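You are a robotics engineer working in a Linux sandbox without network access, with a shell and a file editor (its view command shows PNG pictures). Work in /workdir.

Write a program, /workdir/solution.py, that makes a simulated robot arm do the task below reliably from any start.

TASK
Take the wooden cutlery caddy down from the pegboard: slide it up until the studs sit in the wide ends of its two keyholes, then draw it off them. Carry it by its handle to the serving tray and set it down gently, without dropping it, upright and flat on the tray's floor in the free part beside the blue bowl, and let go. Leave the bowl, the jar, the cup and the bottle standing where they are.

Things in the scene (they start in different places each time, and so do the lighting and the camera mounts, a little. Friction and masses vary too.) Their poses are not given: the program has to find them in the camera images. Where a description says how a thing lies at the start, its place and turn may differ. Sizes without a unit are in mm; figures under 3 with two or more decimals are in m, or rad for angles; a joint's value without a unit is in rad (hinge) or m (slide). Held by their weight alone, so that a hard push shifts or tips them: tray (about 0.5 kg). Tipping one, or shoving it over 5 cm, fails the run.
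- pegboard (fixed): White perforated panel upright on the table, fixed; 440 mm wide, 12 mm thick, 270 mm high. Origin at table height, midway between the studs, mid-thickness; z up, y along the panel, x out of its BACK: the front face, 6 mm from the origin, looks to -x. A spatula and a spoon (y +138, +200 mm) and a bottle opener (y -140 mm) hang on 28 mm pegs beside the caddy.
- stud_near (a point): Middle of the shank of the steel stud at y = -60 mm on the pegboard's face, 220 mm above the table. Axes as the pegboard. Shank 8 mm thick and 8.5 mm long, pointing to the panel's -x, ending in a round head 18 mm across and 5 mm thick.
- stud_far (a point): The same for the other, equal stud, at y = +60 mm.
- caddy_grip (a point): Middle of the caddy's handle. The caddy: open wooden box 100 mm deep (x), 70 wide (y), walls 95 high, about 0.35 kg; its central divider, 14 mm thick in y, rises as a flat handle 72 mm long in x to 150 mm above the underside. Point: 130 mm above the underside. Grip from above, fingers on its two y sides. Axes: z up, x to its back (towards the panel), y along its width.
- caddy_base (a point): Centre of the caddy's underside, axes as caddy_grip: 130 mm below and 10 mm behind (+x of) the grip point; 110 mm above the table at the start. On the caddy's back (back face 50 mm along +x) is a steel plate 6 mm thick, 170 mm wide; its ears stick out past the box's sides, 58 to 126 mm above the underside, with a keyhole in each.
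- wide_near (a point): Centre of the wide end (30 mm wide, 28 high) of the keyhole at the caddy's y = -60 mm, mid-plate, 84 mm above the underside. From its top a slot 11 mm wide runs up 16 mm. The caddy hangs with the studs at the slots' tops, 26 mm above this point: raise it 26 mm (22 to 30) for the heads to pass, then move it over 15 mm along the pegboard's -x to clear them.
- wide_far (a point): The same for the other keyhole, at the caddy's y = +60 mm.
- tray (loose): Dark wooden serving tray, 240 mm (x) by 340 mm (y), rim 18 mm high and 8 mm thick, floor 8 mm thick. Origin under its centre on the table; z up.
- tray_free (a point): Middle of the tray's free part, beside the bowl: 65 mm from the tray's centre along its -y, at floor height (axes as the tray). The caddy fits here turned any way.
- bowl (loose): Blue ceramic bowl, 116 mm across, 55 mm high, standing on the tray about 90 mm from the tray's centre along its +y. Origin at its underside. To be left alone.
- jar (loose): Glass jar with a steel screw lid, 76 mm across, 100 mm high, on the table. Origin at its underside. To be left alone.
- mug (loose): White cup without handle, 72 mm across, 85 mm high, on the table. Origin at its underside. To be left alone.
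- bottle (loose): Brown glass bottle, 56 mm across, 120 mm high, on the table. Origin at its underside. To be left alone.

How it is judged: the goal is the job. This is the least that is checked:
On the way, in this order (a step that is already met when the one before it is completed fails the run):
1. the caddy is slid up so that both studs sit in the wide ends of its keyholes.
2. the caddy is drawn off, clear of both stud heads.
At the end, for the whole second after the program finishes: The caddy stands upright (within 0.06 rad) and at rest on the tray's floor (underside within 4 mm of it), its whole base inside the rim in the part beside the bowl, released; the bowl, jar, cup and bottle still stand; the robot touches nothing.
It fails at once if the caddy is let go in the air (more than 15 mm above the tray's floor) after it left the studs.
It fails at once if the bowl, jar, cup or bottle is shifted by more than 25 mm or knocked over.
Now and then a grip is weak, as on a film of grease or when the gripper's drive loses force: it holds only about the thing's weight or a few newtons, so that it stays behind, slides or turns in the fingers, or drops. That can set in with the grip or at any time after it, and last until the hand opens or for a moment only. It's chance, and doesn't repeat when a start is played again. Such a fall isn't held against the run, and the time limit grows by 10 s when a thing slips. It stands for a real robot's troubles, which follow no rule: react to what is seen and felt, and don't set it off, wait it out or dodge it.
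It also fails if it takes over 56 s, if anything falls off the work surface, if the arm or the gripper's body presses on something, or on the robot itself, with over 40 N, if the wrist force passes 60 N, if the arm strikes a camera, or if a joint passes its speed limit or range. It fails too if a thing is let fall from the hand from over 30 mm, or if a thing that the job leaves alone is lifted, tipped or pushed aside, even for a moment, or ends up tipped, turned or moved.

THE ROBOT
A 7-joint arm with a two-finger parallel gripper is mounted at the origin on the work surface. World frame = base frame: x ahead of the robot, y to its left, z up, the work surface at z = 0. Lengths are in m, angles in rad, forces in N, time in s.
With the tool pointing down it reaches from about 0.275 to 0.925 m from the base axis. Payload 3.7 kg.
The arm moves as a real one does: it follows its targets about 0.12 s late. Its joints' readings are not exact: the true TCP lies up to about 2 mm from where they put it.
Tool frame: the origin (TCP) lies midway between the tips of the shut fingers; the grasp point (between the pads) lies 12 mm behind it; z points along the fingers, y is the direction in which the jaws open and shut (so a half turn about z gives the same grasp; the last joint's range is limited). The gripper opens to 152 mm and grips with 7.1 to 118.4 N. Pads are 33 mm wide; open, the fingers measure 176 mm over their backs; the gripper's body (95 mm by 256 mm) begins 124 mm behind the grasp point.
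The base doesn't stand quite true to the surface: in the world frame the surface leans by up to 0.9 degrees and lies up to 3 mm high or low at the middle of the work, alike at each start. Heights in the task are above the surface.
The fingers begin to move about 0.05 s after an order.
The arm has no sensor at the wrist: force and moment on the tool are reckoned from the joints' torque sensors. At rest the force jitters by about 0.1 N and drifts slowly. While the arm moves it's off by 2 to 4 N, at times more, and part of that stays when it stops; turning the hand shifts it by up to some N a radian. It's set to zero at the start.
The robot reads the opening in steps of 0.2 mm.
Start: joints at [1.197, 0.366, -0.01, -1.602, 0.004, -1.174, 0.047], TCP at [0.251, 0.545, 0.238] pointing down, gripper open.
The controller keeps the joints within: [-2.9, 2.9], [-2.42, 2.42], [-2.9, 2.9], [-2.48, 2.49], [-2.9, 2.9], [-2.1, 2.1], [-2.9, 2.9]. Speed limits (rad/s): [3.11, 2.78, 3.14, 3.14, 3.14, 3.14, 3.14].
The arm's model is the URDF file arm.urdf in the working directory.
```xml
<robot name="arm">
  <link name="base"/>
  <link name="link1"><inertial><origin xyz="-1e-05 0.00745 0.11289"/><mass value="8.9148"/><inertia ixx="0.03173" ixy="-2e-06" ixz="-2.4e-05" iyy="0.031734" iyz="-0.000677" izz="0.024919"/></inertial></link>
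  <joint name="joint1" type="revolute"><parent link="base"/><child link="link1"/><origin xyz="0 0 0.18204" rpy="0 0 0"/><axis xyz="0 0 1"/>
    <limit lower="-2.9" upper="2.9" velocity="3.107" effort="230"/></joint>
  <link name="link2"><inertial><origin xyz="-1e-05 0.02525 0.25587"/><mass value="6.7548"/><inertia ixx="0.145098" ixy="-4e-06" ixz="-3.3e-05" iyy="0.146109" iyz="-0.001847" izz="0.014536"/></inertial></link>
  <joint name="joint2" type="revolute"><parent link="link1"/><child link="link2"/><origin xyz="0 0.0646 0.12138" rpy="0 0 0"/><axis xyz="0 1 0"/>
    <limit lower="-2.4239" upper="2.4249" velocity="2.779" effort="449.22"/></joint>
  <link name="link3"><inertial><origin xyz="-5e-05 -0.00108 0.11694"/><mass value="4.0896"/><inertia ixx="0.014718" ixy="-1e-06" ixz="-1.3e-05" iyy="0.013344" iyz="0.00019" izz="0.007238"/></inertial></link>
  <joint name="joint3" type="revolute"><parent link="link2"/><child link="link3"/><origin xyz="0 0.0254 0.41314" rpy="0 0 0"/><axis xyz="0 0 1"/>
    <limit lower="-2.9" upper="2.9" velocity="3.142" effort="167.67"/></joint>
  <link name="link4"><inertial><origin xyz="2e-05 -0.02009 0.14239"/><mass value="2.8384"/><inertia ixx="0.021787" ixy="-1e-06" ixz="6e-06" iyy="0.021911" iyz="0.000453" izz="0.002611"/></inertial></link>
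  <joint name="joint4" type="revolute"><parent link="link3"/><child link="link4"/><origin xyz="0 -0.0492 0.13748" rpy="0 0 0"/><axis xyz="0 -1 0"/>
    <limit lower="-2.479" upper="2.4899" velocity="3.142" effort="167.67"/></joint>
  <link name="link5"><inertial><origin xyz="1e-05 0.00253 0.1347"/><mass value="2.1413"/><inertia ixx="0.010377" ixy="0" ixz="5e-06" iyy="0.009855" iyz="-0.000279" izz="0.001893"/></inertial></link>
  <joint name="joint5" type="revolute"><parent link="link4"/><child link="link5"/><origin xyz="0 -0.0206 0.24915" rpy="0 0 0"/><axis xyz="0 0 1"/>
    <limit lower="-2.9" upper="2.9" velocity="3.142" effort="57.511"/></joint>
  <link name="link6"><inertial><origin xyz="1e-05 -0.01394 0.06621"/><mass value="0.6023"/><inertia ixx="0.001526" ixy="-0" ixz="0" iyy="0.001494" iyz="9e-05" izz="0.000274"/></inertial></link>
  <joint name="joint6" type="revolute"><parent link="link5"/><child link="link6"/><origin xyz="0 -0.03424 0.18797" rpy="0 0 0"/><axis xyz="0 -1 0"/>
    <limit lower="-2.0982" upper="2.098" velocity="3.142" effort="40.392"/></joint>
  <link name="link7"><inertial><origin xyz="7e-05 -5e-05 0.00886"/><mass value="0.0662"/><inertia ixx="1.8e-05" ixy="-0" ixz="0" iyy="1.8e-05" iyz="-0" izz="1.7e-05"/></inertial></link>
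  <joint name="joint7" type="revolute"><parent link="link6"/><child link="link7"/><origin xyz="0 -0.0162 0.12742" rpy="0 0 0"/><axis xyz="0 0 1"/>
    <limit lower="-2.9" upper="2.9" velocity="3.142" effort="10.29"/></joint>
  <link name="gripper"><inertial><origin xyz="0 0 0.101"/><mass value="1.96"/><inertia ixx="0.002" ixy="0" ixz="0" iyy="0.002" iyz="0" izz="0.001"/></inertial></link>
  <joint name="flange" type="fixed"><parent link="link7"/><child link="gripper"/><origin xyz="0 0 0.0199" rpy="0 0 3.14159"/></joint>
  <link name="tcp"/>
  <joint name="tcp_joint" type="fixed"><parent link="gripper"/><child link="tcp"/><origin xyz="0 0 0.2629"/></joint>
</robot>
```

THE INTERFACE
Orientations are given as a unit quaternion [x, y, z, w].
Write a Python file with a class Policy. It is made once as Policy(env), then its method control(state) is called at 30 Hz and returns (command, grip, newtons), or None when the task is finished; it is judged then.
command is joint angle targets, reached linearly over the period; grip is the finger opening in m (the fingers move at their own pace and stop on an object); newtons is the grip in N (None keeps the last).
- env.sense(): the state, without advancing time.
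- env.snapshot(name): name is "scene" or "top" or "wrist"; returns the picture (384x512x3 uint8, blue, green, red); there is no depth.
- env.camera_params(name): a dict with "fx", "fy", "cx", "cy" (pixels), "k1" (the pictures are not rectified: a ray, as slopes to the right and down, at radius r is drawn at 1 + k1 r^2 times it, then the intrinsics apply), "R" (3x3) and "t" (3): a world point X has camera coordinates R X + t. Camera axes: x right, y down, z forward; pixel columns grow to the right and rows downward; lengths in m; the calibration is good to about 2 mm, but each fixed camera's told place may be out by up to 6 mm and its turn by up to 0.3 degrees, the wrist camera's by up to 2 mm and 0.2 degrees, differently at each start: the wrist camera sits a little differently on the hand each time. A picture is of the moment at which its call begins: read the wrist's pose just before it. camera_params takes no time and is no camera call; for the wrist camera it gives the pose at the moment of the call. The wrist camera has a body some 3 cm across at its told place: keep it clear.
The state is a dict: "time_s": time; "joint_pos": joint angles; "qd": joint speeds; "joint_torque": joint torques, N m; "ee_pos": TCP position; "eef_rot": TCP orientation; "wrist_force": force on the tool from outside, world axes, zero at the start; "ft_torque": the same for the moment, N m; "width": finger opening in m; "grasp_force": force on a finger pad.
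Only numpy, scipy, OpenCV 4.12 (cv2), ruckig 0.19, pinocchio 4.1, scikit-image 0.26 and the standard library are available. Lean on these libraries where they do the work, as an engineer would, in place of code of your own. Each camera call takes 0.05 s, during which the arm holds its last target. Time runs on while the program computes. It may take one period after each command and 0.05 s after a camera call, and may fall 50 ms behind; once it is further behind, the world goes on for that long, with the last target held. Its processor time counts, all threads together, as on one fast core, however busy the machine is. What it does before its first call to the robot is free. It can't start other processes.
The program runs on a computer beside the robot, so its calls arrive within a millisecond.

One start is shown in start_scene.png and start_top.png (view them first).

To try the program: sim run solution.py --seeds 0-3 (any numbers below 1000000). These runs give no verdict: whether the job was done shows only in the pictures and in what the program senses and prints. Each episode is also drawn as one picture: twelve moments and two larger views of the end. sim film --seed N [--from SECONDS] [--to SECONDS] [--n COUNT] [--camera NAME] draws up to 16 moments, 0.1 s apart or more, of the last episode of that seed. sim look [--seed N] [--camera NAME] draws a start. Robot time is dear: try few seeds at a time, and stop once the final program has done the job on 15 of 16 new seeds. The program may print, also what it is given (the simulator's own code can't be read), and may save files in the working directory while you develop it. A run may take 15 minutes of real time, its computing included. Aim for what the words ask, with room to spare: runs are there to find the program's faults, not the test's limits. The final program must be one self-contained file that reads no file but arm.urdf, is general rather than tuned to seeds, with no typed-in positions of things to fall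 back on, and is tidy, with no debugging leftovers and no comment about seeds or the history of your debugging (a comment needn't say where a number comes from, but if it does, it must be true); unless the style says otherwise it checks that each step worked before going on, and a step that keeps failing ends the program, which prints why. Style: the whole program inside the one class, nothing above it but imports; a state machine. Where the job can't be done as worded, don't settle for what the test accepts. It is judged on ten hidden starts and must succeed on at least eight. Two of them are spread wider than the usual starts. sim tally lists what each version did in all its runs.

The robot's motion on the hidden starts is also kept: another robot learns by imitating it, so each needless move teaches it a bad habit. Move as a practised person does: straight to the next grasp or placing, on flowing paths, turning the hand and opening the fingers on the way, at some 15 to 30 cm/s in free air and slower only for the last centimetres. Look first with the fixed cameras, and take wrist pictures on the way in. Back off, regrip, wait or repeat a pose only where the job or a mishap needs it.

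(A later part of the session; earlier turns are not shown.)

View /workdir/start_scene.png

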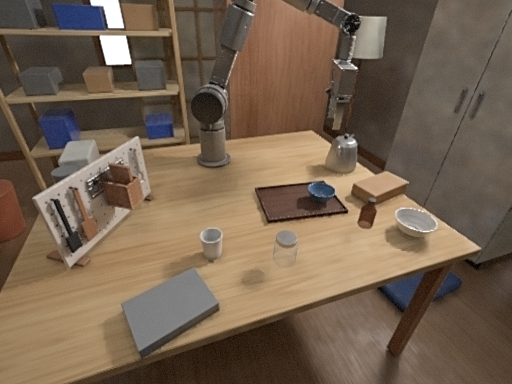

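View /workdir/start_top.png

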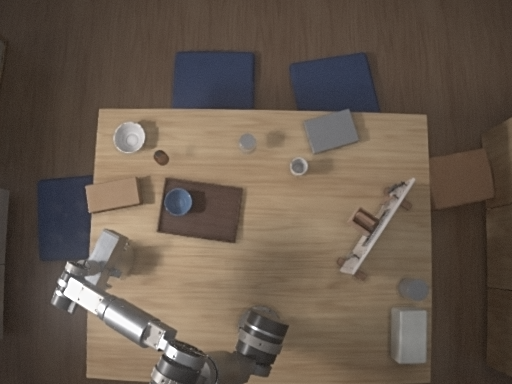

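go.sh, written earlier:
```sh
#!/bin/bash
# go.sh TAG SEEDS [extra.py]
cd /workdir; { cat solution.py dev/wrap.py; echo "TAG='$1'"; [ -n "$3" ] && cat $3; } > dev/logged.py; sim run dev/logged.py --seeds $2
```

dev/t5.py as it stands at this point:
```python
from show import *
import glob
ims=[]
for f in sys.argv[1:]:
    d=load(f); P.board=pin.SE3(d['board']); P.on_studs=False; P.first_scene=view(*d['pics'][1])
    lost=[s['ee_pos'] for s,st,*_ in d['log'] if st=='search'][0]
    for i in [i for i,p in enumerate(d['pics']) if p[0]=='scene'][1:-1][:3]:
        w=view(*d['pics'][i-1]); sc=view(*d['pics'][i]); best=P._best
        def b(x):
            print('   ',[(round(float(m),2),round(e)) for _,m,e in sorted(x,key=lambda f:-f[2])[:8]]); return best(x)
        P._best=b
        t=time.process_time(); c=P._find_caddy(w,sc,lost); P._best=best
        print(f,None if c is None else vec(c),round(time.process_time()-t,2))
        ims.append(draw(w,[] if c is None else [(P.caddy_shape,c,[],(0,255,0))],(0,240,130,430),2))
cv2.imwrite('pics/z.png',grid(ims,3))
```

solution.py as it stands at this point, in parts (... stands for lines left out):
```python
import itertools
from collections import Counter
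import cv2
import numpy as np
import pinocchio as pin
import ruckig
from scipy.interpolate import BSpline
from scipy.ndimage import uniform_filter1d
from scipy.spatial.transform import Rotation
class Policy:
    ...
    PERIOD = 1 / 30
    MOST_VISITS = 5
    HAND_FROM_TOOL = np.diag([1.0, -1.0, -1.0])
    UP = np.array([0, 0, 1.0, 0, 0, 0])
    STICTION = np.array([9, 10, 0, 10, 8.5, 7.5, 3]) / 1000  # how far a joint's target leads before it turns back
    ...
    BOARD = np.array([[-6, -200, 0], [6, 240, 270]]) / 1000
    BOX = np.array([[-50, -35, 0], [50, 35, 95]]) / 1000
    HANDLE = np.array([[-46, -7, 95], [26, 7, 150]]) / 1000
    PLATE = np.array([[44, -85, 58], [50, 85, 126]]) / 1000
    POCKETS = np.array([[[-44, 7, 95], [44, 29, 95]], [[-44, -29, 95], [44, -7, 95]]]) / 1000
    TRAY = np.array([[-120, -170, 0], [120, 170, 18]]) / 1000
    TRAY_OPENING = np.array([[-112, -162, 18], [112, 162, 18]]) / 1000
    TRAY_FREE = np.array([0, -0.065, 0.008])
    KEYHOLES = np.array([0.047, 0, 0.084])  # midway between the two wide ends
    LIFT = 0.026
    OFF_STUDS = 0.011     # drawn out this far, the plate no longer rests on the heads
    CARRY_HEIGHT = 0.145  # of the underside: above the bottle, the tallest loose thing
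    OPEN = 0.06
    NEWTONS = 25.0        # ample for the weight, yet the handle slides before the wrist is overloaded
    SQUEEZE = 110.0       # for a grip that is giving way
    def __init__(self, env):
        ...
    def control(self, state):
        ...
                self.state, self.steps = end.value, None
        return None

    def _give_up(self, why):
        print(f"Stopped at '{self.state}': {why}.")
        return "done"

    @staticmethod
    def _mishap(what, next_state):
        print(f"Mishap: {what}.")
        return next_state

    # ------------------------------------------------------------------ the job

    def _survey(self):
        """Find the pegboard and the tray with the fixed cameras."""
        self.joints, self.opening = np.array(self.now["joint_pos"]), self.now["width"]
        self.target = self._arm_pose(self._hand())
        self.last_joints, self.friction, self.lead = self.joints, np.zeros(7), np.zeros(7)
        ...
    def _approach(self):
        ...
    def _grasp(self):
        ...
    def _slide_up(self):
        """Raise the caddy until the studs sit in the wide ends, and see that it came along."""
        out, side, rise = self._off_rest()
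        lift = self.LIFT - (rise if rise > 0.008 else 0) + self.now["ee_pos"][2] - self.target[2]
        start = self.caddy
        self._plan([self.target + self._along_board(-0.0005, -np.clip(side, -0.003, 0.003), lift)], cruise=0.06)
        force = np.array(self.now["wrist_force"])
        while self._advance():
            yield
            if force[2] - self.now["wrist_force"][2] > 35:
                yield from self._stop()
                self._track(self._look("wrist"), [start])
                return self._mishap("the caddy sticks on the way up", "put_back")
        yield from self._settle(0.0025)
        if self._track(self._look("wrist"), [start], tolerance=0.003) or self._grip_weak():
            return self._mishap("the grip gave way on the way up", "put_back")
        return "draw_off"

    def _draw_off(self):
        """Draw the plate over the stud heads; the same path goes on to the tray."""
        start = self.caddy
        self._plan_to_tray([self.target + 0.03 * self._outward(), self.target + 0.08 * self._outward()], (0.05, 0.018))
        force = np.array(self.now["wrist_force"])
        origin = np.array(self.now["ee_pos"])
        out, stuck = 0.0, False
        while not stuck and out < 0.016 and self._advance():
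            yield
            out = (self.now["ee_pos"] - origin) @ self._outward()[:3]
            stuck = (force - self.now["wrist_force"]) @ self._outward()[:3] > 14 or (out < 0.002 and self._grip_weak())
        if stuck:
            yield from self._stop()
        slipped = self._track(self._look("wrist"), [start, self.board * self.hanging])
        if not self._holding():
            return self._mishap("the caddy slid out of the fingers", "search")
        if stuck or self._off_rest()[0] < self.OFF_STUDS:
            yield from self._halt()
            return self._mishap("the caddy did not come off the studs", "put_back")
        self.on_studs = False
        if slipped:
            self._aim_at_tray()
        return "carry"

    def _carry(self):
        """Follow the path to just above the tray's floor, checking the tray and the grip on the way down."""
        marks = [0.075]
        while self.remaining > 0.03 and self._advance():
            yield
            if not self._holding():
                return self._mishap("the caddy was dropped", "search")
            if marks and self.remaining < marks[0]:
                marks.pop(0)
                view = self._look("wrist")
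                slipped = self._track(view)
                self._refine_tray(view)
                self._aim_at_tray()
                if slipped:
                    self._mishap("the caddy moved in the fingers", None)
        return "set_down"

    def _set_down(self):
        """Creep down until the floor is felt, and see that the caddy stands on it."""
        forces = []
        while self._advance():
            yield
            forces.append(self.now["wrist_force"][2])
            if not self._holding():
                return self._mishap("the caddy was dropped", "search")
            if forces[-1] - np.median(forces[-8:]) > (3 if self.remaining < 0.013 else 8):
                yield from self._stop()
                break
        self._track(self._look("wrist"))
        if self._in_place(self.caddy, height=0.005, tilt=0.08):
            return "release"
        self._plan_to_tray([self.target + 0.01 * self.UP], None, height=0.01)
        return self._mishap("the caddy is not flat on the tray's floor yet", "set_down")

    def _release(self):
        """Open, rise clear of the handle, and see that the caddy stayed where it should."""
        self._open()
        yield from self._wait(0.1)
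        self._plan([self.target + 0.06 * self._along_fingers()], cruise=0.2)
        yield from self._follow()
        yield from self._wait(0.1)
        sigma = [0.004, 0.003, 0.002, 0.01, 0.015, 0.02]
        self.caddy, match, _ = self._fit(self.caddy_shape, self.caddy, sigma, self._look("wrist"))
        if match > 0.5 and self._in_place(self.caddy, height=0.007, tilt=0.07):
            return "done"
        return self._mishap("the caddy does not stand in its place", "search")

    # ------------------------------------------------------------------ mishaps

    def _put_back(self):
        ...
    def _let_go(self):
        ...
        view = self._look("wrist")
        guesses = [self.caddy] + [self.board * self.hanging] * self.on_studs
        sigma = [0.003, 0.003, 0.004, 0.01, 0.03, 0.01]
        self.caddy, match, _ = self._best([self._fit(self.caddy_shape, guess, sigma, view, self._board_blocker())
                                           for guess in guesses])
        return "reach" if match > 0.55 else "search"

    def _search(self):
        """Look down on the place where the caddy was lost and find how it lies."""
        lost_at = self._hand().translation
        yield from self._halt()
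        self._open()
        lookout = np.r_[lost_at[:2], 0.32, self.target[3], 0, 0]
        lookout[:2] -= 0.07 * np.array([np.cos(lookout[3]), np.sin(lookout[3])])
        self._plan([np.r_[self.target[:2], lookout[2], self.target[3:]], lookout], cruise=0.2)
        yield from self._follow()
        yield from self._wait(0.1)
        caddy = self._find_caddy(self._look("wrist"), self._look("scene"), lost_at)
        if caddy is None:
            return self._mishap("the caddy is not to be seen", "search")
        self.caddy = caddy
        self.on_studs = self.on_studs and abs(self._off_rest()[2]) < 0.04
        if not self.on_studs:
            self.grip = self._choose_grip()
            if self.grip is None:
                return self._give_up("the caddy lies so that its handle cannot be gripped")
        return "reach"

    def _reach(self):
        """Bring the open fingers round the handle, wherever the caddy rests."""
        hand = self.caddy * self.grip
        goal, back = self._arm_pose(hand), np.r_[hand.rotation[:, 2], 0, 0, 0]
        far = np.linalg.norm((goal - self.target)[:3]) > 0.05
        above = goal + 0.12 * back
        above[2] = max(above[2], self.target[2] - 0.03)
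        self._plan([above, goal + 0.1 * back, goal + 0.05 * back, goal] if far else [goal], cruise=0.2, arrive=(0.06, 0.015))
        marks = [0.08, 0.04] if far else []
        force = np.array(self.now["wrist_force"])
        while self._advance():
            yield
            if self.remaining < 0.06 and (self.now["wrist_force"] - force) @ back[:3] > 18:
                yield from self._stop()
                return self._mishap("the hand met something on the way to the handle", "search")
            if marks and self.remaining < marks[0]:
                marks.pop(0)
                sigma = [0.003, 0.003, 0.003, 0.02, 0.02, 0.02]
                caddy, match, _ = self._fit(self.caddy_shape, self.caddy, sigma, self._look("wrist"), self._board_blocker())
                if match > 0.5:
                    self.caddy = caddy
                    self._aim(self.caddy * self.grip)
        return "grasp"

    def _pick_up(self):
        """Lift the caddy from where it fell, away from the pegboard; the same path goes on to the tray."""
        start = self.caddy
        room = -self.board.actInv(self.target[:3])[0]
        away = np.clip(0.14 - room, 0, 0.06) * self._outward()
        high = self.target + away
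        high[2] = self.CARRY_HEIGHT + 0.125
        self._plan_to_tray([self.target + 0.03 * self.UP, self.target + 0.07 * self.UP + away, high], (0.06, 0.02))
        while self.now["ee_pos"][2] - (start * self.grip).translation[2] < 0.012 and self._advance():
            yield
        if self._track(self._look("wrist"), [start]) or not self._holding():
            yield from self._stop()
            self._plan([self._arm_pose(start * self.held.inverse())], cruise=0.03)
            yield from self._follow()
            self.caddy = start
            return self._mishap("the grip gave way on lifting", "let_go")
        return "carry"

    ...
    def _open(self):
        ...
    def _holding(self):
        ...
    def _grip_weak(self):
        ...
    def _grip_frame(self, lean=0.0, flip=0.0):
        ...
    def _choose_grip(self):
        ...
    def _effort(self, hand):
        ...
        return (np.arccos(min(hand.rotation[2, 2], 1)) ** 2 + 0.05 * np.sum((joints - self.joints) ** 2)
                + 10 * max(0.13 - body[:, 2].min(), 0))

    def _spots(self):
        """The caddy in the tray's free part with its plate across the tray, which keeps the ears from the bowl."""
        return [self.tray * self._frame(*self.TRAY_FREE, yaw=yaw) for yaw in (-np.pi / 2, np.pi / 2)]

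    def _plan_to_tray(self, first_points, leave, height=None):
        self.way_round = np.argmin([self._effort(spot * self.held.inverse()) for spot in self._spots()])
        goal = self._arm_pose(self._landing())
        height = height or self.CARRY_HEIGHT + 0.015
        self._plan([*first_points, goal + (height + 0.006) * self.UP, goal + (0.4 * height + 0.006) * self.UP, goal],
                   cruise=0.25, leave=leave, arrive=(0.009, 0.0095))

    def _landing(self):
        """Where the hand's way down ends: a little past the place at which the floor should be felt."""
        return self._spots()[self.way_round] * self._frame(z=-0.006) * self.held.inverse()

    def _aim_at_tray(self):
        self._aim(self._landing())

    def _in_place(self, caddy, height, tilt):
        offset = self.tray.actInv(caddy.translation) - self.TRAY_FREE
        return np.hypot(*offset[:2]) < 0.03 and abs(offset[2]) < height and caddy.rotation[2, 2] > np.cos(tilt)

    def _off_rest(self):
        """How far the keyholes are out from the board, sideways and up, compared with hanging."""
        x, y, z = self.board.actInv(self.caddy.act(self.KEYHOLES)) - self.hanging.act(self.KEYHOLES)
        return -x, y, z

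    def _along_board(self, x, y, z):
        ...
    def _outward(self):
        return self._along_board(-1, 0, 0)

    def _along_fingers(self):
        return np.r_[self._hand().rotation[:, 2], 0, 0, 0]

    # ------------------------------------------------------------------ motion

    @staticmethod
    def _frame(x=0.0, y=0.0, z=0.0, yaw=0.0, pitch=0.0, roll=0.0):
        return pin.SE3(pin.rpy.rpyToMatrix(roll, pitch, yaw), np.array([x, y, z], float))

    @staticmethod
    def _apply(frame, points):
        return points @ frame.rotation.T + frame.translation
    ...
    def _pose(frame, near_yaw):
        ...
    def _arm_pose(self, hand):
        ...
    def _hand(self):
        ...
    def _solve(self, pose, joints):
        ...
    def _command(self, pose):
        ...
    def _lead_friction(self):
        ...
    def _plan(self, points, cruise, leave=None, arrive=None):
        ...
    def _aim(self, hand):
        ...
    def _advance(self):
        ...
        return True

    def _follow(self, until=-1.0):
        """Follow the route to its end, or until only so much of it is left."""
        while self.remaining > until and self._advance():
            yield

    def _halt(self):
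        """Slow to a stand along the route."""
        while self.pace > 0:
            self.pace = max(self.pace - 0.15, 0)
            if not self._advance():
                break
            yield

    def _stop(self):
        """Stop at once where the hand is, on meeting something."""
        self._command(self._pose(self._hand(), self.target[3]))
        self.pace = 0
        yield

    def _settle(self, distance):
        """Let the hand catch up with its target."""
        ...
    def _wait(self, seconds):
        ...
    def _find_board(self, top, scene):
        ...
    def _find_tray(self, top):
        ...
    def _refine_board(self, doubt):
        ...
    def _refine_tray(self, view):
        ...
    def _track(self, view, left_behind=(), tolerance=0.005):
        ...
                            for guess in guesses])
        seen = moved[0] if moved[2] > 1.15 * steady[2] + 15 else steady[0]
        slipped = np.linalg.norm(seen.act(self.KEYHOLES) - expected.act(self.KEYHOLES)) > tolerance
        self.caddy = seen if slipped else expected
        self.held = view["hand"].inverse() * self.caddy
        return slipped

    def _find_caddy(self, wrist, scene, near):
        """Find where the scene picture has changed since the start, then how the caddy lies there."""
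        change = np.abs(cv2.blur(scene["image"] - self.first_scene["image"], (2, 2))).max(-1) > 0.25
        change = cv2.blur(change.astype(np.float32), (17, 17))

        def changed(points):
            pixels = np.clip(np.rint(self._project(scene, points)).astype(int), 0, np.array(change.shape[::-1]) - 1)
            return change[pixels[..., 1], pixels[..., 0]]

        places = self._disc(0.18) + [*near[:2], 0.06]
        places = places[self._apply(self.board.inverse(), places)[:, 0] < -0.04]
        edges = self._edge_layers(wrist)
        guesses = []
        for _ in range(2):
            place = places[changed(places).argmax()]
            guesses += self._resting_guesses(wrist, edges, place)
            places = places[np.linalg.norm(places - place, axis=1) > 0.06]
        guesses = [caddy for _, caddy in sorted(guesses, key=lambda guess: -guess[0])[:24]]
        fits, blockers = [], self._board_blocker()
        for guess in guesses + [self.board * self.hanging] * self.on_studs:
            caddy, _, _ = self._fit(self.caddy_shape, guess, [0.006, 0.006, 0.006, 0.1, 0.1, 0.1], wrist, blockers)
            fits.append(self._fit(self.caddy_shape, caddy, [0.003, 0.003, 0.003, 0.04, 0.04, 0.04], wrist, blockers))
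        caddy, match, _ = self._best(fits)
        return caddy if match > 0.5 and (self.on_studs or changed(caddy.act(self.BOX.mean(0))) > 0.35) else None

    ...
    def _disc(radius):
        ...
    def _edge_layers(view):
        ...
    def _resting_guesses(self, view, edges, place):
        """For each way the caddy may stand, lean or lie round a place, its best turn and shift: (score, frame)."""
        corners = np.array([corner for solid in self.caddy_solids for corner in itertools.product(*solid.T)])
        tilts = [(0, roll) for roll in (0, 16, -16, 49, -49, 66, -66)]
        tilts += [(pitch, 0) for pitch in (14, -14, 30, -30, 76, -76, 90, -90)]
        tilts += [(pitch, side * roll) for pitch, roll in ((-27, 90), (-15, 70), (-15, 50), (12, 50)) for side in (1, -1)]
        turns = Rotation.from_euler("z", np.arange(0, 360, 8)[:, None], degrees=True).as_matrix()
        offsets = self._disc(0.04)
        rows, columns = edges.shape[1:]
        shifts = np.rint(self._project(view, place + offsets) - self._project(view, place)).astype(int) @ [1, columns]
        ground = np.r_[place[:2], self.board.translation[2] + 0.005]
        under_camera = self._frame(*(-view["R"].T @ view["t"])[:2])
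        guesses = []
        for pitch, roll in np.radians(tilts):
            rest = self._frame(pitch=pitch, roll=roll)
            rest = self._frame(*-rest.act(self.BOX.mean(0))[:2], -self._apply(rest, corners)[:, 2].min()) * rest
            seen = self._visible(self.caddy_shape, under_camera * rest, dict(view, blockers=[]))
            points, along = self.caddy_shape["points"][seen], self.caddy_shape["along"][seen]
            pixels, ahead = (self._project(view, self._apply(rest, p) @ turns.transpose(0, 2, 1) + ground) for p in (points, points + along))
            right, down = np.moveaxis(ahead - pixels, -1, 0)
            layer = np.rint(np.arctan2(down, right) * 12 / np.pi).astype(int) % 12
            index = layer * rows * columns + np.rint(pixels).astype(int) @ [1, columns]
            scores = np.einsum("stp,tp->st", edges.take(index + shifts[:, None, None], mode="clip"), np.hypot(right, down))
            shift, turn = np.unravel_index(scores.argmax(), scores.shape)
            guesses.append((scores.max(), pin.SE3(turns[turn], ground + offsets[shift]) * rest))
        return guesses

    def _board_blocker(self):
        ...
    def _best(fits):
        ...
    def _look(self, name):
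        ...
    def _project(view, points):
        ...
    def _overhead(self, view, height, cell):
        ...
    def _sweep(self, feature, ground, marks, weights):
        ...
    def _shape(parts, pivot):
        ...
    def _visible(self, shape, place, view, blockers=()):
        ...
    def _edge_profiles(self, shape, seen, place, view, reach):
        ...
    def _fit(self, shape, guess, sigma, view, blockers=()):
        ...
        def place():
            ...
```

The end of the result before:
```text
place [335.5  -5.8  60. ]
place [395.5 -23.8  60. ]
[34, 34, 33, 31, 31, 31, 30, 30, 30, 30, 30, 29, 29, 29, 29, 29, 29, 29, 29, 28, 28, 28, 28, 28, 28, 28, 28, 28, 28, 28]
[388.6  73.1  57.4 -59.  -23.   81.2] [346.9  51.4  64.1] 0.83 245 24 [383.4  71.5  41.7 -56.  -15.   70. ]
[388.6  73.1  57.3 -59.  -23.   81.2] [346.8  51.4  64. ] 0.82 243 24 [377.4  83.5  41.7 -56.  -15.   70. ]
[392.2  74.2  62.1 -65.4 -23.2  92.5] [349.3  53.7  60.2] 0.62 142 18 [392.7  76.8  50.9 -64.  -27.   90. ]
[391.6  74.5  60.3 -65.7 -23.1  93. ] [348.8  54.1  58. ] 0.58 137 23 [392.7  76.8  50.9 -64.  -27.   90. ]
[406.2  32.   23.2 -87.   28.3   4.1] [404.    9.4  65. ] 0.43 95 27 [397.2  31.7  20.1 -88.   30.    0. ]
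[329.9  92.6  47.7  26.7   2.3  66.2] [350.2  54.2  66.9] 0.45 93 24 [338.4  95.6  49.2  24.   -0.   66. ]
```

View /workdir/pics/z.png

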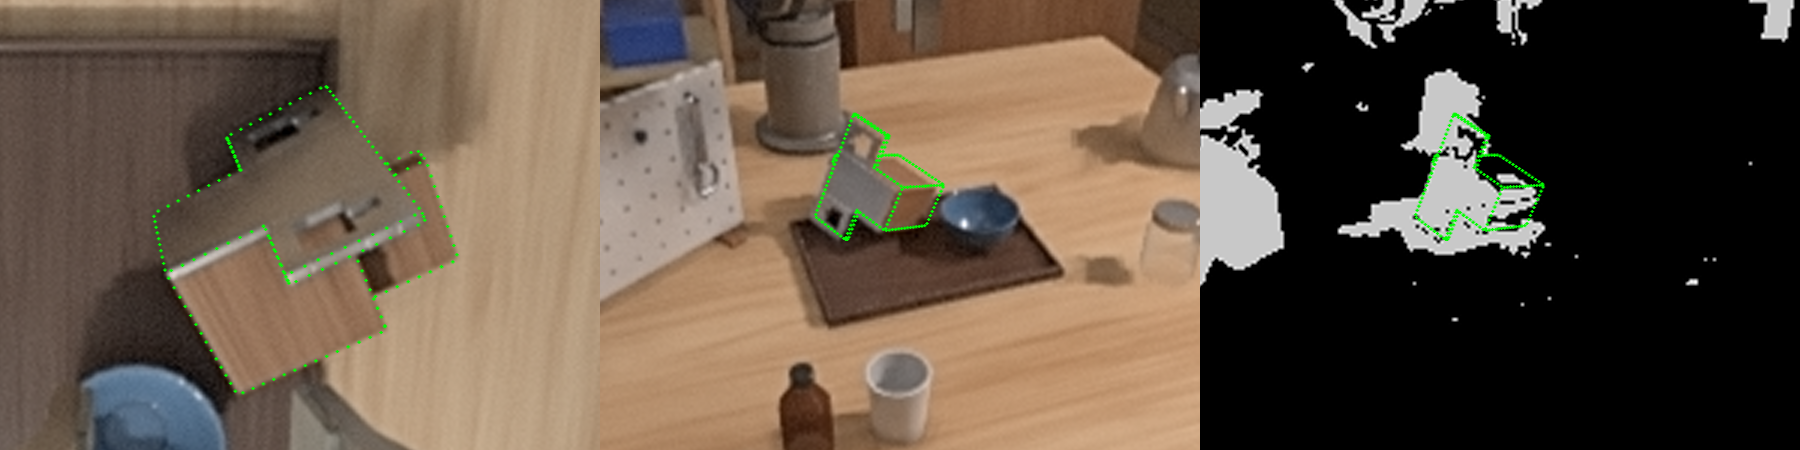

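```bash
cd /workdir; python - <<'E'
s=open('solution.py').read()
def rep(a,b):
    global s
    assert s.count(a)==1,(s.count(a),a)
    s=s.replace(a,b)
def span(a,b,new):
    global s
    i=s.index(a); j=s.index(b,i); s=s[:i]+new+s[j:]
span("    def _find_caddy(","    @staticmethod\n    def _disc",'''    def _find_caddy(self, wrist, scene):
        """Seek the caddy on the studs, then near where it was lost, first where the scene picture has changed most."""
        change = np.abs(cv2.blur(scene["image"] - self.first_scene["image"], (2, 2))).max(-1) > 0.25
        change = cv2.GaussianBlur(change.astype(np.float32), (0, 0), 7)
        places = self._disc(0.18) + [*self.caddy.translation[:2], 0.06]
        places = places[self._apply(self.board.inverse(), places)[:, 0] < -0.04]
        pixels = np.clip(np.rint(self._project(scene, places)).astype(int), 0, np.array(change.shape[::-1]) - 1)
        places = places[np.argsort(-change[pixels[:, 1], pixels[:, 0]])]
        edges, blockers = self._edge_layers(wrist), self._board_blocker()
        fits = [self._fit(self.caddy_shape, self.board * self.hanging, [0.003, 0.002, 0.008, 0.03, 0.05, 0.01], wrist, blockers)]
        for _ in range(7):
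            caddy, match, evidence = self._best(fits)
            if (match > 0.7 and evidence > 200) or not len(places):
                break
            rough = [self._fit(self.caddy_shape, guess, [0.006, 0.006, 0.006, 0.1, 0.1, 0.1], wrist, blockers)
                     for guess in self._resting_guesses(wrist, edges, places[0])]
            fits += [self._fit(self.caddy_shape, fit[0], [0.003, 0.003, 0.003, 0.04, 0.04, 0.04], wrist, blockers)
                     for fit in sorted(rough, key=lambda fit: -fit[2])[:6]]
            places = places[np.linalg.norm(places - places[0], axis=1) > 0.05]
        caddy, match, evidence = self._best(fits)
        return caddy if match > 0.62 and evidence > 160 else None

''')
rep("its best turn and shift: (score, frame).","its frame at the best turn and shift.")
rep("guesses.append((scores.max(), pin.SE3(turns[turn], ground + offsets[shift]) * rest))","guesses.append(pin.SE3(turns[turn], ground + offsets[shift]) * rest)")
rep("((-27, 90), (-15, 70), (-15, 50), (12, 50))","((-25, 86), (-15, 70), (-15, 50), (12, 50))")
span("    def _search(","    def _reach(",'''    def _search(self):
        """Look down on the place where the caddy was lost and find how it lies."""
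        yield from self._halt()
        self._open()
        yaw = self.target[3]
        back = (0.07, 0.03)[self.visits["search"] % 2 == 0]
        lookout = np.r_[self.caddy.translation[:2] - back * np.array([np.cos(yaw), np.sin(yaw)]), 0.32, yaw, 0, 0]
        self._plan([np.r_[self.target[:2], lookout[2], self.target[3:]], lookout], cruise=0.2)
        yield from self._follow()
        yield from self._settle(0.004)
        caddy = self._find_caddy(self._look("wrist"), self._look("scene"))
        if caddy is None:
            return self._mishap("the caddy is not to be seen", "search")
        self.caddy = caddy
        self.on_studs = np.linalg.norm(self._off_rest()) < 0.04
        self.grip = self._grip_frame() if self.on_studs else self._choose_grip()
        if self.grip is None:
            return self._give_up("the caddy lies so that the hand cannot get at its handle")
        return "reach"

''')
span("    def _reach(","    def _pick_up(",'''    def _reach(self):
        """Bring the open fingers round the handle, wherever the caddy rests."""
        hand = self.caddy * self.grip
        goal, back = self._arm_pose(hand), np.r_[hand.rotation[:, 2], 0, 0, 0]
        if np.linalg.norm((goal - self.target)[:3]) < 0.05:
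            self._plan([goal], cruise=0.1)
        else:
            above = goal + 0.12 * back
            above[2] = max(above[2], self.target[2] - 0.03)
            self._plan([above, goal + 0.1 * back, goal + 0.05 * back, goal], cruise=0.2, arrive=(0.06, 0.015))
            yield from self._follow(0.07)
            sigma = [0.004, 0.004, 0.004, 0.03, 0.03, 0.02]
            caddy, match, _ = self._fit(self.caddy_shape, self.caddy, sigma, self._look("wrist"), self._board_blocker())
            if match < 0.5:
                return self._mishap("the caddy is not where it seemed to be", "search")
            self.caddy = caddy
            self._aim(self.caddy * self.grip)
        if (yield from self._follow_guarded(-back[:3], 18)):
            return self._mishap("the hand met something on the way to the handle", "search")
        return "grasp"

''')
span("    def _carry(","    def _release(",'''    def _carry(self):
        """Follow the path to just above the tray's floor, checking the tray and the grip on the way down."""
        checked_newtons, forces = None, []
        while self.remaining > 0.012 and self._advance():
            yield
            forces.append(self.now["wrist_force"][2])
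            if not self._holding():
                return self._dropped()
            if self.remaining > 0.1:
                continue
            if forces[-1] - np.median(forces[-8:]) > 8:
                yield from self._stop()
                break
            if self.newtons != checked_newtons:
                if checked_newtons:
                    yield from self._halt()
                checked_newtons = self.newtons
                view = self._look("wrist")
                if self._track(view):
                    print("Mishap: the caddy moved in the fingers.")
                    yield from self._halt()
                self._refine_tray(view)
                if self.pace > 0:
                    self._aim(self._landing())
                else:
                    self._plan_to_tray([self.target + 0.005 * self.UP], height=0.02)
        return "set_down"

    def _set_down(self):
        """Creep down until the floor is felt, and see that the caddy stands on it."""
        forces = []
        while self.pace > 0 and self._advance():
            yield
            forces.append(self.now["wrist_force"][2])
            if forces[-1] - np.median(forces[-8:]) > (3 if self.remaining < 0.012 else 8):
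                yield from self._stop()
        self._track(self._look("wrist"))
        if not self._holding():
            return self._dropped()
        if self._in_place(height=0.005, tilt=0.08):
            return "release"
        self._plan_to_tray([self.target + 0.01 * self.UP], height=0.015)
        return self._mishap("the caddy is not flat on the tray's floor yet", "set_down")

''')
rep("self._in_place(self.caddy, height=0.007","self._in_place(height=0.007")
span("    def _in_place(","    def _off_rest",'''    def _in_place(self, height, tilt):
        offset = self.tray.actInv(self.caddy.translation) - self.TRAY_FREE
        return np.hypot(*offset[:2]) < 0.03 and abs(offset[2]) < height and self.caddy.rotation[2, 2] > np.cos(tilt)

''')
span("    def _aim_at_tray","    def _in_place","")
rep('''        if slipped:
            self._aim_at_tray()
''','''        if slipped:
            self._aim(self._landing())
''')
rep('''            return self._mishap("the caddy slid out of the fingers", "search")''','''            return self._dropped()''')
rep('''    # ------------------------------------------------------------------ the job''','''    def _dropped(self):
        self.caddy = self._hand() * self.held
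        return self._mishap("the caddy slid out of the fingers", "search")

    # ------------------------------------------------------------------ the job''')
rep("def _plan_to_tray(self, first_points, leave, height=None):\n",'def _plan_to_tray(self, first_points, leave=None, height=CARRY_HEIGHT + 0.015):\n        """Plan through some first points to a height above the free part, then straight down."""\n')
rep("        height = height or self.CARRY_HEIGHT + 0.015\n","")
rep('''        force = np.array(self.now["wrist_force"])
        while self._advance():
            yield
            if force[2] - self.now["wrist_force"][2] > 35:
                yield from self._stop()
                self._track(self._look("wrist"), [start])
                return self._mishap("the caddy sticks on the way up", "put_back")
        yield from self._settle(0.0025)
        if self._track(self._look("wrist"), [start], tolerance=0.003) or self._grip_weak():
            return self._mishap("the grip gave way on the way up", "put_back")
''','''        stuck = yield from self._follow_guarded(self.UP[:3], 35)
        yield from self._settle(0.0025)
        if self._track(self._look("wrist"), [start], tolerance=0.003) or stuck or self._grip_weak():
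            return self._mishap("the caddy stuck or the grip gave way on the way up", "put_back")
''')
rep('''                force = np.array(self.now["wrist_force"])
                while self._advance():
                    yield
                    if (force - self.now["wrist_force"]) @ move[:3] > 12 * np.linalg.norm(move):
                        yield from self._stop()
                        break
        yield from self._wait(0.15)
''','''                yield from self._follow_guarded(move[:3] / np.linalg.norm(move), 12)
                yield from self._settle(0.002)
''')
rep("        out, side, rise = self._off_rest()","        _, side, rise = self._off_rest()")
rep('''    def _halt(self):''','''    def _follow_guarded(self, direction, newtons):
        """Follow the route to its end; stop and return True if something resists the given direction."""
        before = np.array(self.now["wrist_force"])
        while self._advance():
            yield
            if (before - self.now["wrist_force"]) @ direction > newtons:
                yield from self._stop()
                return True
        return False

    def _halt(self):''')
rep('''            yield

    def _stop(''','''            yield
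        self.pace = 0

    def _stop(''')
open('solution.py','w').write(s)
s=open('dev/t5.py').read().replace("c=P._find_caddy(w,sc,lost)","P.caddy=P._frame(*lost); c=P._find_caddy(w,sc)").replace("[:8]]","[:3]]")
open('dev/t5.py','w').write(s)
E
OMP_NUM_THREADS=1 python dev/t5.py c_558_49 c_484_35 c_558_244 c_418_82 | grep -B1 ^c_
dev/go.sh d 12-19 | grep -v "rack_shape\|tray_shape\|drawn"
```

```text
    [(0.75, 325), (0.61, 233), (0.59, 224)]
c_558_49 [ 525.1 -251.4    7.2 -114.6   -7.7   14.3] 0.53
--
    [(0.75, 239), (0.73, 232), (0.7, 204)]
c_484_35 [ 481.6   18.2   29.7 -104.3    0.8   50.4] 0.46
--
    [(0.79, 291), (0.75, 276), (0.73, 258)]
c_558_244 [ 603.6 -246.1   -7.8 -127.3    0.3   -0. ] 0.46
--
    [(0.49, 128), (0.49, 117), (0.5, 114)]
c_418_82 None 3.2
--
    [(0.82, 257), (0.57, 142), (0.55, 141)]
c_418_82 [387.7  73.3  55.3 -59.  -23.   81.2] 1.36
--
    [(0.54, 128), (0.56, 126), (0.55, 123)]
c_418_82 None 2.46
seed 12: ran (13.14 s, 0.29 s of it while the program computed)
  peaks (forces smoothed over 0.04 s; joint_speed as a share of its limit): {'wrist_N': 22.35, 'joint_speed': 0.19}
  printed:
    0.00 -> approach w=152.4 F=[0. 0. 0.]
    5.39 -> grasp w=59.9 F=[ 0.8 -0.5  0.4]
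       5.86 ['caddy_shape'] [ 527.8 -389.2  103.9 -144.    -1.     0. ] inhand [ 0.3  1.  -0.3 -0.  -0.1 -0. ] m=0.72 e=206
    5.86 -> slide_up w=13.9 F=[1.  0.6 5.5]
       6.61 track slipped=False steady [ 2.2 -0.6  0. ] 0.45 127 moved [ 1.2 -1.2 -2.2] 0.69 264 n=10 off=[-0.4  0.3 25.8] tray=
    6.61 -> draw_off w=13.9 F=[ 2.1  0.3 -3.8]
       7.19 track slipped=False steady [0.6 0.2 0.1] 0.76 325 moved [-0.8  2.9  6.6] 0.77 294 n=5 off=[16.3 -0.7 26.7] tray=
    7.19 -> carry w=13.9 F=[-0.5 -0.9 -2.7]
       9.61 track slipped=False steady [ 0.7 -0.3  0.2] 0.87 439 moved [0.8 0.2 0.3] 0.86 433 n=2 off= tray=
    10.12 -> set_down w=13.9 F=[ 1.9  1.1 -3.4]
       10.62 track slipped=False steady [ 0.7 -0.3  0.5] 0.79 423 moved [-0.6  1.8  6.4] 0.78 359 n=2 off= tray=[0.7 0.7 1.4]
    10.62 -> release w=13.9 F=[-2.8  6.6 22.6]
       11.64 ['caddy_shape'] [450.4 163.2   2.7 -90.    0.7   0.3] inhand [  0.2   1.6 -59.3  -0.2   0.6   0.2] m=0.80 e=510
    11.64 -> done w=59.9 F=[ 0.6  2.6 -0.7]
    force change {'approach': 6, 'grasp': 5, 'slide_up': 12, 'draw_off': 3, 'carry': 5, 'set_down': 6, 'release': 23}
    /workdir/data/d_449_226.pkl
seed 13: ran (12.56 s, 0.31 s of it while the program computed)
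  peaks (forces smoothed over 0.04 s; joint_speed as a share of its limit): {'wrist_N': 15.69, 'joint_speed': 0.21}
  printed:
    0.00 -> approach w=152.4 F=[0. 0. 0.]
    5.17 -> grasp w=59.9 F=[ 5.5 -1.1  1. ]
       5.64 ['caddy_shape'] [ 573.8 -312.2  103.7 -141.7   -1.4    0. ] inhand [ 0.4 -0.7 -1.2 -0.1 -0.  -0.1] m=0.84 e=225
    5.64 -> slide_up w=13.9 F=[3.6 0.  6.4]
       6.39 track slipped=False steady [ 0.5 -1.5 -0. ] 0.86 298 moved [ 1.3 -4.1 -3.3] 0.84 281 n=4 off=[-0.3 -0.5 24.6] tray=
    6.39 -> draw_off w=13.9 F=[ 5.8 -0.7 -3.4]
       7.01 track slipped=False steady [ 0.3 -1.6  0.4] 0.86 370 moved [ 0.3 -1.5  0.5] 0.86 374 n=5 off=[17.6 -0.8 25.6] tray=
    7.01 -> carry w=13.9 F=[ 4.3 -3.  -2.6]
       9.22 track slipped=False steady [ 0.7 -3.8  1. ] 0.87 396 moved [ 0.5 -4.8  1.2] 0.85 397 n=2 off= tray=
    9.78 -> set_down w=13.9 F=[ 5.1  1.3 -2.3]
       10.04 track slipped=False steady [ 0.7 -4.   0.9] 0.75 348 moved [-0.5 -1.7  6.2] 0.80 335 n=2 off= tray=[0.4 0.6 3.7]
    10.04 -> release w=13.9 F=[ 1.5  3.2 17.6]
       11.06 ['caddy_shape'] [549.1 220.3   5.9 -81.2   0.4   0.1] inhand [ -0.6  -0.6 -63.6  -0.2   0.3   0. ] m=0.80 e=485
    11.06 -> done w=59.9 F=[ 5.7  2.  -0.6]
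    force change {'approach': 9, 'grasp': 6, 'slide_up': 14, 'draw_off': 4, 'carry': 5, 'set_down': 21, 'release': 20}
    /workdir/data/d_538_281.pkl
seed 14: ran (12.54 s, 0.29 s of it while the program computed)
  peaks (forces smoothed over 0.04 s; joint_speed as a share of its limit): {'wrist_N': 15.2, 'joint_speed': 0.19}
  printed:
    0.00 -> approach w=152.4 F=[0. 0. 0.]
    4.99 -> grasp w=59.9 F=[-0.4  0.8  0.6]
       5.46 ['caddy_shape'] [ 498.8 -329.   101.9 -124.5   -1.3   -0. ] inhand [ 0.7  0.3  0.3  0.  -0.1 -0.1] m=0.75 e=191
    5.46 -> slide_up w=13.9 F=[-0.2  1.9  2.6]
       6.21 track slipped=False steady [ 0.8  0.7 -0.2] 0.73 257 moved [ 1.2 -2.1 -2.3] 0.72 252 n=4 off=[-0.5  0.3 26.5] tray=
    6.21 -> draw_off w=13.9 F=[ 0.9  2.  -5.6]
       6.79 track slipped=False steady [0.7 0.9 0.4] 0.81 351 moved [0.8 1.7 0.5] 0.80 356 n=5 off=[15.6 -0.2 28.2] tray=
    6.79 -> carry w=13.9 F=[-0.6 -0.1 -5.5]
       8.78 track slipped=False steady [0.7 0.8 0.4] 0.82 381 moved [-0.8  2.7  6.7] 0.84 313 n=2 off= tray=
    9.32 -> set_down w=13.9 F=[-0.4  1.3 -4.5]
       10.03 track slipped=False steady [0.7 1.1 0.7] 0.81 406 moved [-0.6  3.1  6.4] 0.84 362 n=2 off= tray=[ 0.1  0.8 -1.1]
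    10.03 -> release w=13.9 F=[-2.5  6.2 15.9]
       11.04 ['caddy_shape'] [ 543.5  142.4    2.2 -102.6    0.6    0.2] inhand [  0.3   0.4 -58.5   0.1   0.4   0.2] m=0.86 e=530
    11.04 -> done w=59.9 F=[ 0.6  2.1 -1.8]
    force change {'approach': 4, 'grasp': 3, 'slide_up': 10, 'draw_off': 3, 'carry': 4, 'set_down': 12, 'release': 12}
    /workdir/data/d_557_203.pkl
seed 15: ran (13.01 s, 0.28 s of it while the program computed)
  peaks (forces smoothed over 0.04 s; joint_speed as a share of its limit): {'wrist_N': 18.36, 'joint_speed': 0.19}
  printed:
    0.00 -> approach w=152.4 F=[0. 0. 0.]
    5.49 -> grasp w=59.9 F=[-3.  -2.4  2.1]
       5.96 ['caddy_shape'] [ 482.5 -417.1  103.5 -147.9   -1.     0.2] inhand [-0.8  2.5  1.  -0.  -0.1 -0. ] m=0.79 e=223
    5.96 -> slide_up w=13.9 F=[-5.   2.5  9.4]
       6.71 track slipped=False steady [-0.5  1.6 -0.1] 0.73 280 moved [-0.4  1.8 -0.3] 0.71 272 n=4 off=[ 0.3  0.9 26.7] tray=
    6.71 -> draw_off w=13.9 F=[-1.9 -1.6 -3.7]
       7.29 track slipped=False steady [-0.7  1.6  0.4] 0.79 368 moved [-2.1  5.7  7.2] 0.78 304 n=5 off=[17.4 -0.2 27.6] tray=
    7.29 -> carry w=13.9 F=[-4.3 -4.  -3.2]
       9.31 track slipped=False steady [-0.6  1.3  0.3] 0.84 421 moved [-1.8  6.   7.2] 0.83 346 n=2 off= tray=
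    9.86 -> set_down w=13.9 F=[-1.6 -2.9 -2.7]
       10.49 track slipped=False steady [-0.4  2.   0.6] 0.80 439 moved [-1.8  5.6  6.9] 0.89 413 n=2 off= tray=[ 0.6  1.1 -0.5]
    10.49 -> release w=13.9 F=[-3.8  1.  19.5]
       11.51 ['caddy_shape'] [434.5  50.9   3.1 -79.7   1.    0.3] inhand [ -1.    3.6 -57.1  -0.1   0.9   0.4] m=0.84 e=515
    11.51 -> done w=59.9 F=[-0.6 -3.8 -0.1]
    force change {'approach': 6, 'grasp': 9, 'slide_up': 16, 'draw_off': 3, 'carry': 5, 'set_down': 19, 'release': 19}
    /workdir/data/d_422_111.pkl
seed 16: ran (12.27 s, 0.29 s of it while the program computed)
  peaks (forces smoothed over 0.04 s; joint_speed as a share of its limit): {'wrist_N': 11.04, 'joint_speed': 0.23}
  printed:
    0.00 -> approach w=152.4 F=[0. 0. 0.]
    4.89 -> grasp w=59.9 F=[-0.   4.1 -0.2]
       5.36 ['caddy_shape'] [ 468.2 -300.7  102.7 -139.2   -1.2   -0.1] inhand [ 0.5  0.9  0.1 -0.  -0.1 -0.1] m=0.73 e=188
    5.36 -> slide_up w=13.9 F=[0.5 5.7 6.1]
       6.11 track slipped=False steady [ 1.  -0.1 -0.1] 0.50 137 moved [ 1.4 -1.4 -2.4] 0.67 240 n=10 off=[-0.7  0.2 25.9] tray=
    6.11 -> draw_off w=13.9 F=[ 0.6  5.1 -4.3]
       6.69 track slipped=False steady [0.5 0.1 0.4] 0.69 276 moved [0.5 0.4 0.7] 0.71 285 n=5 off=[16.  -0.4 26.9] tray=
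    6.69 -> carry w=13.9 F=[ 0.2  3.1 -4.1]
       8.51 track slipped=False steady [0.7 0.4 0.4] 0.87 410 moved [0.8 1.4 0.5] 0.86 410 n=2 off= tray=
    9.06 -> set_down w=13.9 F=[-1.6  5.4 -4.3]
       9.76 track slipped=False steady [0.9 0.9 0.5] 0.81 420 moved [-0.5  2.8  6.5] 0.75 329 n=2 off= tray=[ 0.4  0.8 -1.2]
    9.76 -> release w=13.9 F=[-3.8  7.1 13.2]
       10.78 ['caddy_shape'] [440.9 131.3   2.9 -84.6   0.9   0.1] inhand [  0.1   1.8 -57.9  -0.    0.7   0.1] m=0.86 e=533
    10.78 -> done w=59.9 F=[-1.6  4.2 -0.9]
    force change {'approach': 7, 'grasp': 6, 'slide_up': 12, 'draw_off': 3, 'carry': 4, 'set_down': 13, 'release': 14}
    /workdir/data/d_434_192.pkl
seed 17: ran (12.44 s, 0.29 s of it while the program computed)
  peaks (forces smoothed over 0.04 s; joint_speed as a share of its limit): {'wrist_N': 15.67, 'joint_speed': 0.19}
  printed:
    0.00 -> approach w=152.4 F=[0. 0. 0.]
    5.19 -> grasp w=59.9 F=[-0.3 -2.8  1.5]
       5.66 ['caddy_shape'] [ 484.1 -374.7  102.6 -138.7   -0.9    0.2] inhand [ 0.3  0.6 -0.2 -0.1 -0.1 -0. ] m=0.84 e=253
    5.66 -> slide_up w=13.9 F=[-1.4 -3.2  2.7]
       6.41 track slipped=False steady [ 0.4 -0.1 -0.2] 0.68 266 moved [ 0.7 -0.2 -1.2] 0.70 272 n=4 off=[-0.2  0.2 25.9] tray=
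    6.41 -> draw_off w=13.9 F=[ 0.6 -3.  -4.6]
       6.99 track slipped=False steady [ 0.1 -0.3  0.3] 0.84 401 moved [ 0.1 -0.2  0.4] 0.84 393 n=5 off=[16.1 -0.3 26.9] tray=
    6.99 -> carry w=13.9 F=[-0.7 -4.6 -5.3]
       8.61 track slipped=False steady [0.1 1.3 0.1] 0.71 297 moved [0.2 2.4 0.1] 0.71 314 n=2 off= tray=
    9.16 -> set_down w=13.9 F=[ 2.3 -1.7 -2.3]
       9.93 track slipped=False steady [0.1 1.4 0.2] 0.67 326 moved [-1.4  4.   6.4] 0.69 304 n=2 off= tray=[ 0.2  0.8 -1.8]
    9.93 -> release w=13.9 F=[-2.2  0.3 18.1]
       10.94 ['caddy_shape'] [517.  -13.    3.2 -87.4   0.3   0.3] inhand [ -0.2   0.9 -58.   -0.2   0.2   0.4] m=0.70 e=394
    10.94 -> done w=59.9 F=[ 1.4 -3.9 -0.7]
    force change {'approach': 5, 'grasp': 3, 'slide_up': 10, 'draw_off': 2, 'carry': 5, 'set_down': 19, 'release': 19}
    /workdir/data/d_513_49.pkl
seed 18: ran (12.1 s, 0.28 s of it while the program computed)
  peaks (forces smoothed over 0.04 s; joint_speed as a share of its limit): {'wrist_N': 15.83, 'joint_speed': 0.19}
  printed:
    0.00 -> approach w=152.4 F=[0. 0. 0.]
    5.32 -> grasp w=59.9 F=[ 3.6 -4.2  0.5]
       5.78 ['caddy_shape'] [ 443.7 -409.   102.4 -147.    -1.     0.2] inhand [-0.2  0.1 -0.2 -0.1 -0.  -0. ] m=0.89 e=237
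    5.78 -> slide_up w=13.9 F=[ 3.1 -2.8  5.9]
       6.53 track slipped=False steady [-0.1 -0.1 -0.1] 0.80 291 moved [ 0.4 -2.3 -2.3] 0.84 308 n=4 off=[ 0.5 -0.1 25.6] tray=
    6.53 -> draw_off w=13.9 F=[ 3.  -3.1 -4. ]
       7.15 track slipped=False steady [-0.3 -0.1  0.5] 0.85 363 moved [-0.3  0.   0.6] 0.85 364 n=5 off=[18.3 -0.4 26.6] tray=
    7.15 -> carry w=13.9 F=[ 1.  -3.4 -2.7]
       8.83 track slipped=False steady [ 0.2 -2.5  0.4] 0.77 361 moved [-1.3  0.1  6.6] 0.84 325 n=2 off= tray=
    9.38 -> set_down w=13.9 F=[ 4.1 -1.7 -3.3]
       9.58 track slipped=False steady [ 0.4 -1.8  0.7] 0.74 370 moved [-1.2 -1.2  6.4] 0.77 336 n=2 off= tray=[ 1.3 -0.1  5. ]
    9.58 -> release w=13.9 F=[ 1.8  2.3 18.3]
       10.60 ['caddy_shape'] [538.7 -17.3   5.5 -82.8   0.4   0.2] inhand [ -0.    0.6 -60.7  -0.    0.5   0.2] m=0.79 e=490
    10.60 -> done w=59.9 F=[ 4.1 -0.3 -1.6]
    force change {'approach': 6, 'grasp': 5, 'slide_up': 13, 'draw_off': 3, 'carry': 5, 'set_down': 11, 'release': 11}
    /workdir/data/d_528_45.pkl
seed 19: ran (12.67 s, 0.26 s of it while the program computed)
  peaks (forces smoothed over 0.04 s; joint_speed as a share of its limit): {'wrist_N': 13.36, 'joint_speed': 0.21}
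  printed:
    0.00 -> approach w=152.4 F=[0. 0. 0.]
    5.09 -> grasp w=59.9 F=[ 0.3 -0.1 -1. ]
       5.56 ['caddy_shape'] [ 525.  -332.3  103.3 -147.7   -1.3    0.1] inhand [-1.9  1.5 -2.2 -0.1  0.  -0. ] m=0.82 e=324
    5.56 -> slide_up w=13.9 F=[0.1 0.2 5.5]
       6.31 track slipped=False steady [-1.6 -2.1  0. ] 0.65 248 moved [-1.6 -2.1 -0. ] 0.64 242 n=4 off=[ 1.3  0.5 23.5] tray=
    6.31 -> draw_off w=13.9 F=[-0.2 -0.1 -4.9]
       6.89 track slipped=False steady [-2.1 -2.   0.8] 0.82 398 moved [-2.  -1.2  1.1] 0.80 392 n=5 off=[18.5 -0.6 24.5] tray=
    6.89 -> carry w=13.9 F=[-1.9 -0.6 -4.7]
       9.14 track slipped=False steady [-2.2 -1.4  0.8] 0.75 349 moved [-2.2 -0.8  1.1] 0.74 351 n=2 off= tray=
    9.66 -> set_down w=13.9 F=[-0.1 -0.2 -4.1]
       10.16 track slipped=False steady [-2.1 -1.1  0.5] 0.75 379 moved [-3.5  1.5  6.9] 0.80 361 n=2 off= tray=[0.7 0.9 1.3]
    10.16 -> release w=13.9 F=[-0.2  1.9 13.2]
       11.18 ['caddy_shape'] [545.9 199.5   3.4 -91.9   0.8   0.2] inhand [ -3.    1.7 -61.7  -0.1   0.7   0.1] m=0.82 e=520
    11.18 -> done w=59.9 F=[-0.1 -1.6 -2.1]
    force change {'approach': 5, 'grasp': 6, 'slide_up': 13, 'draw_off': 3, 'carry': 5, 'set_down': 8, 'release': 10}
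    /workdir/data/d_547_260.pkl
8 run
```

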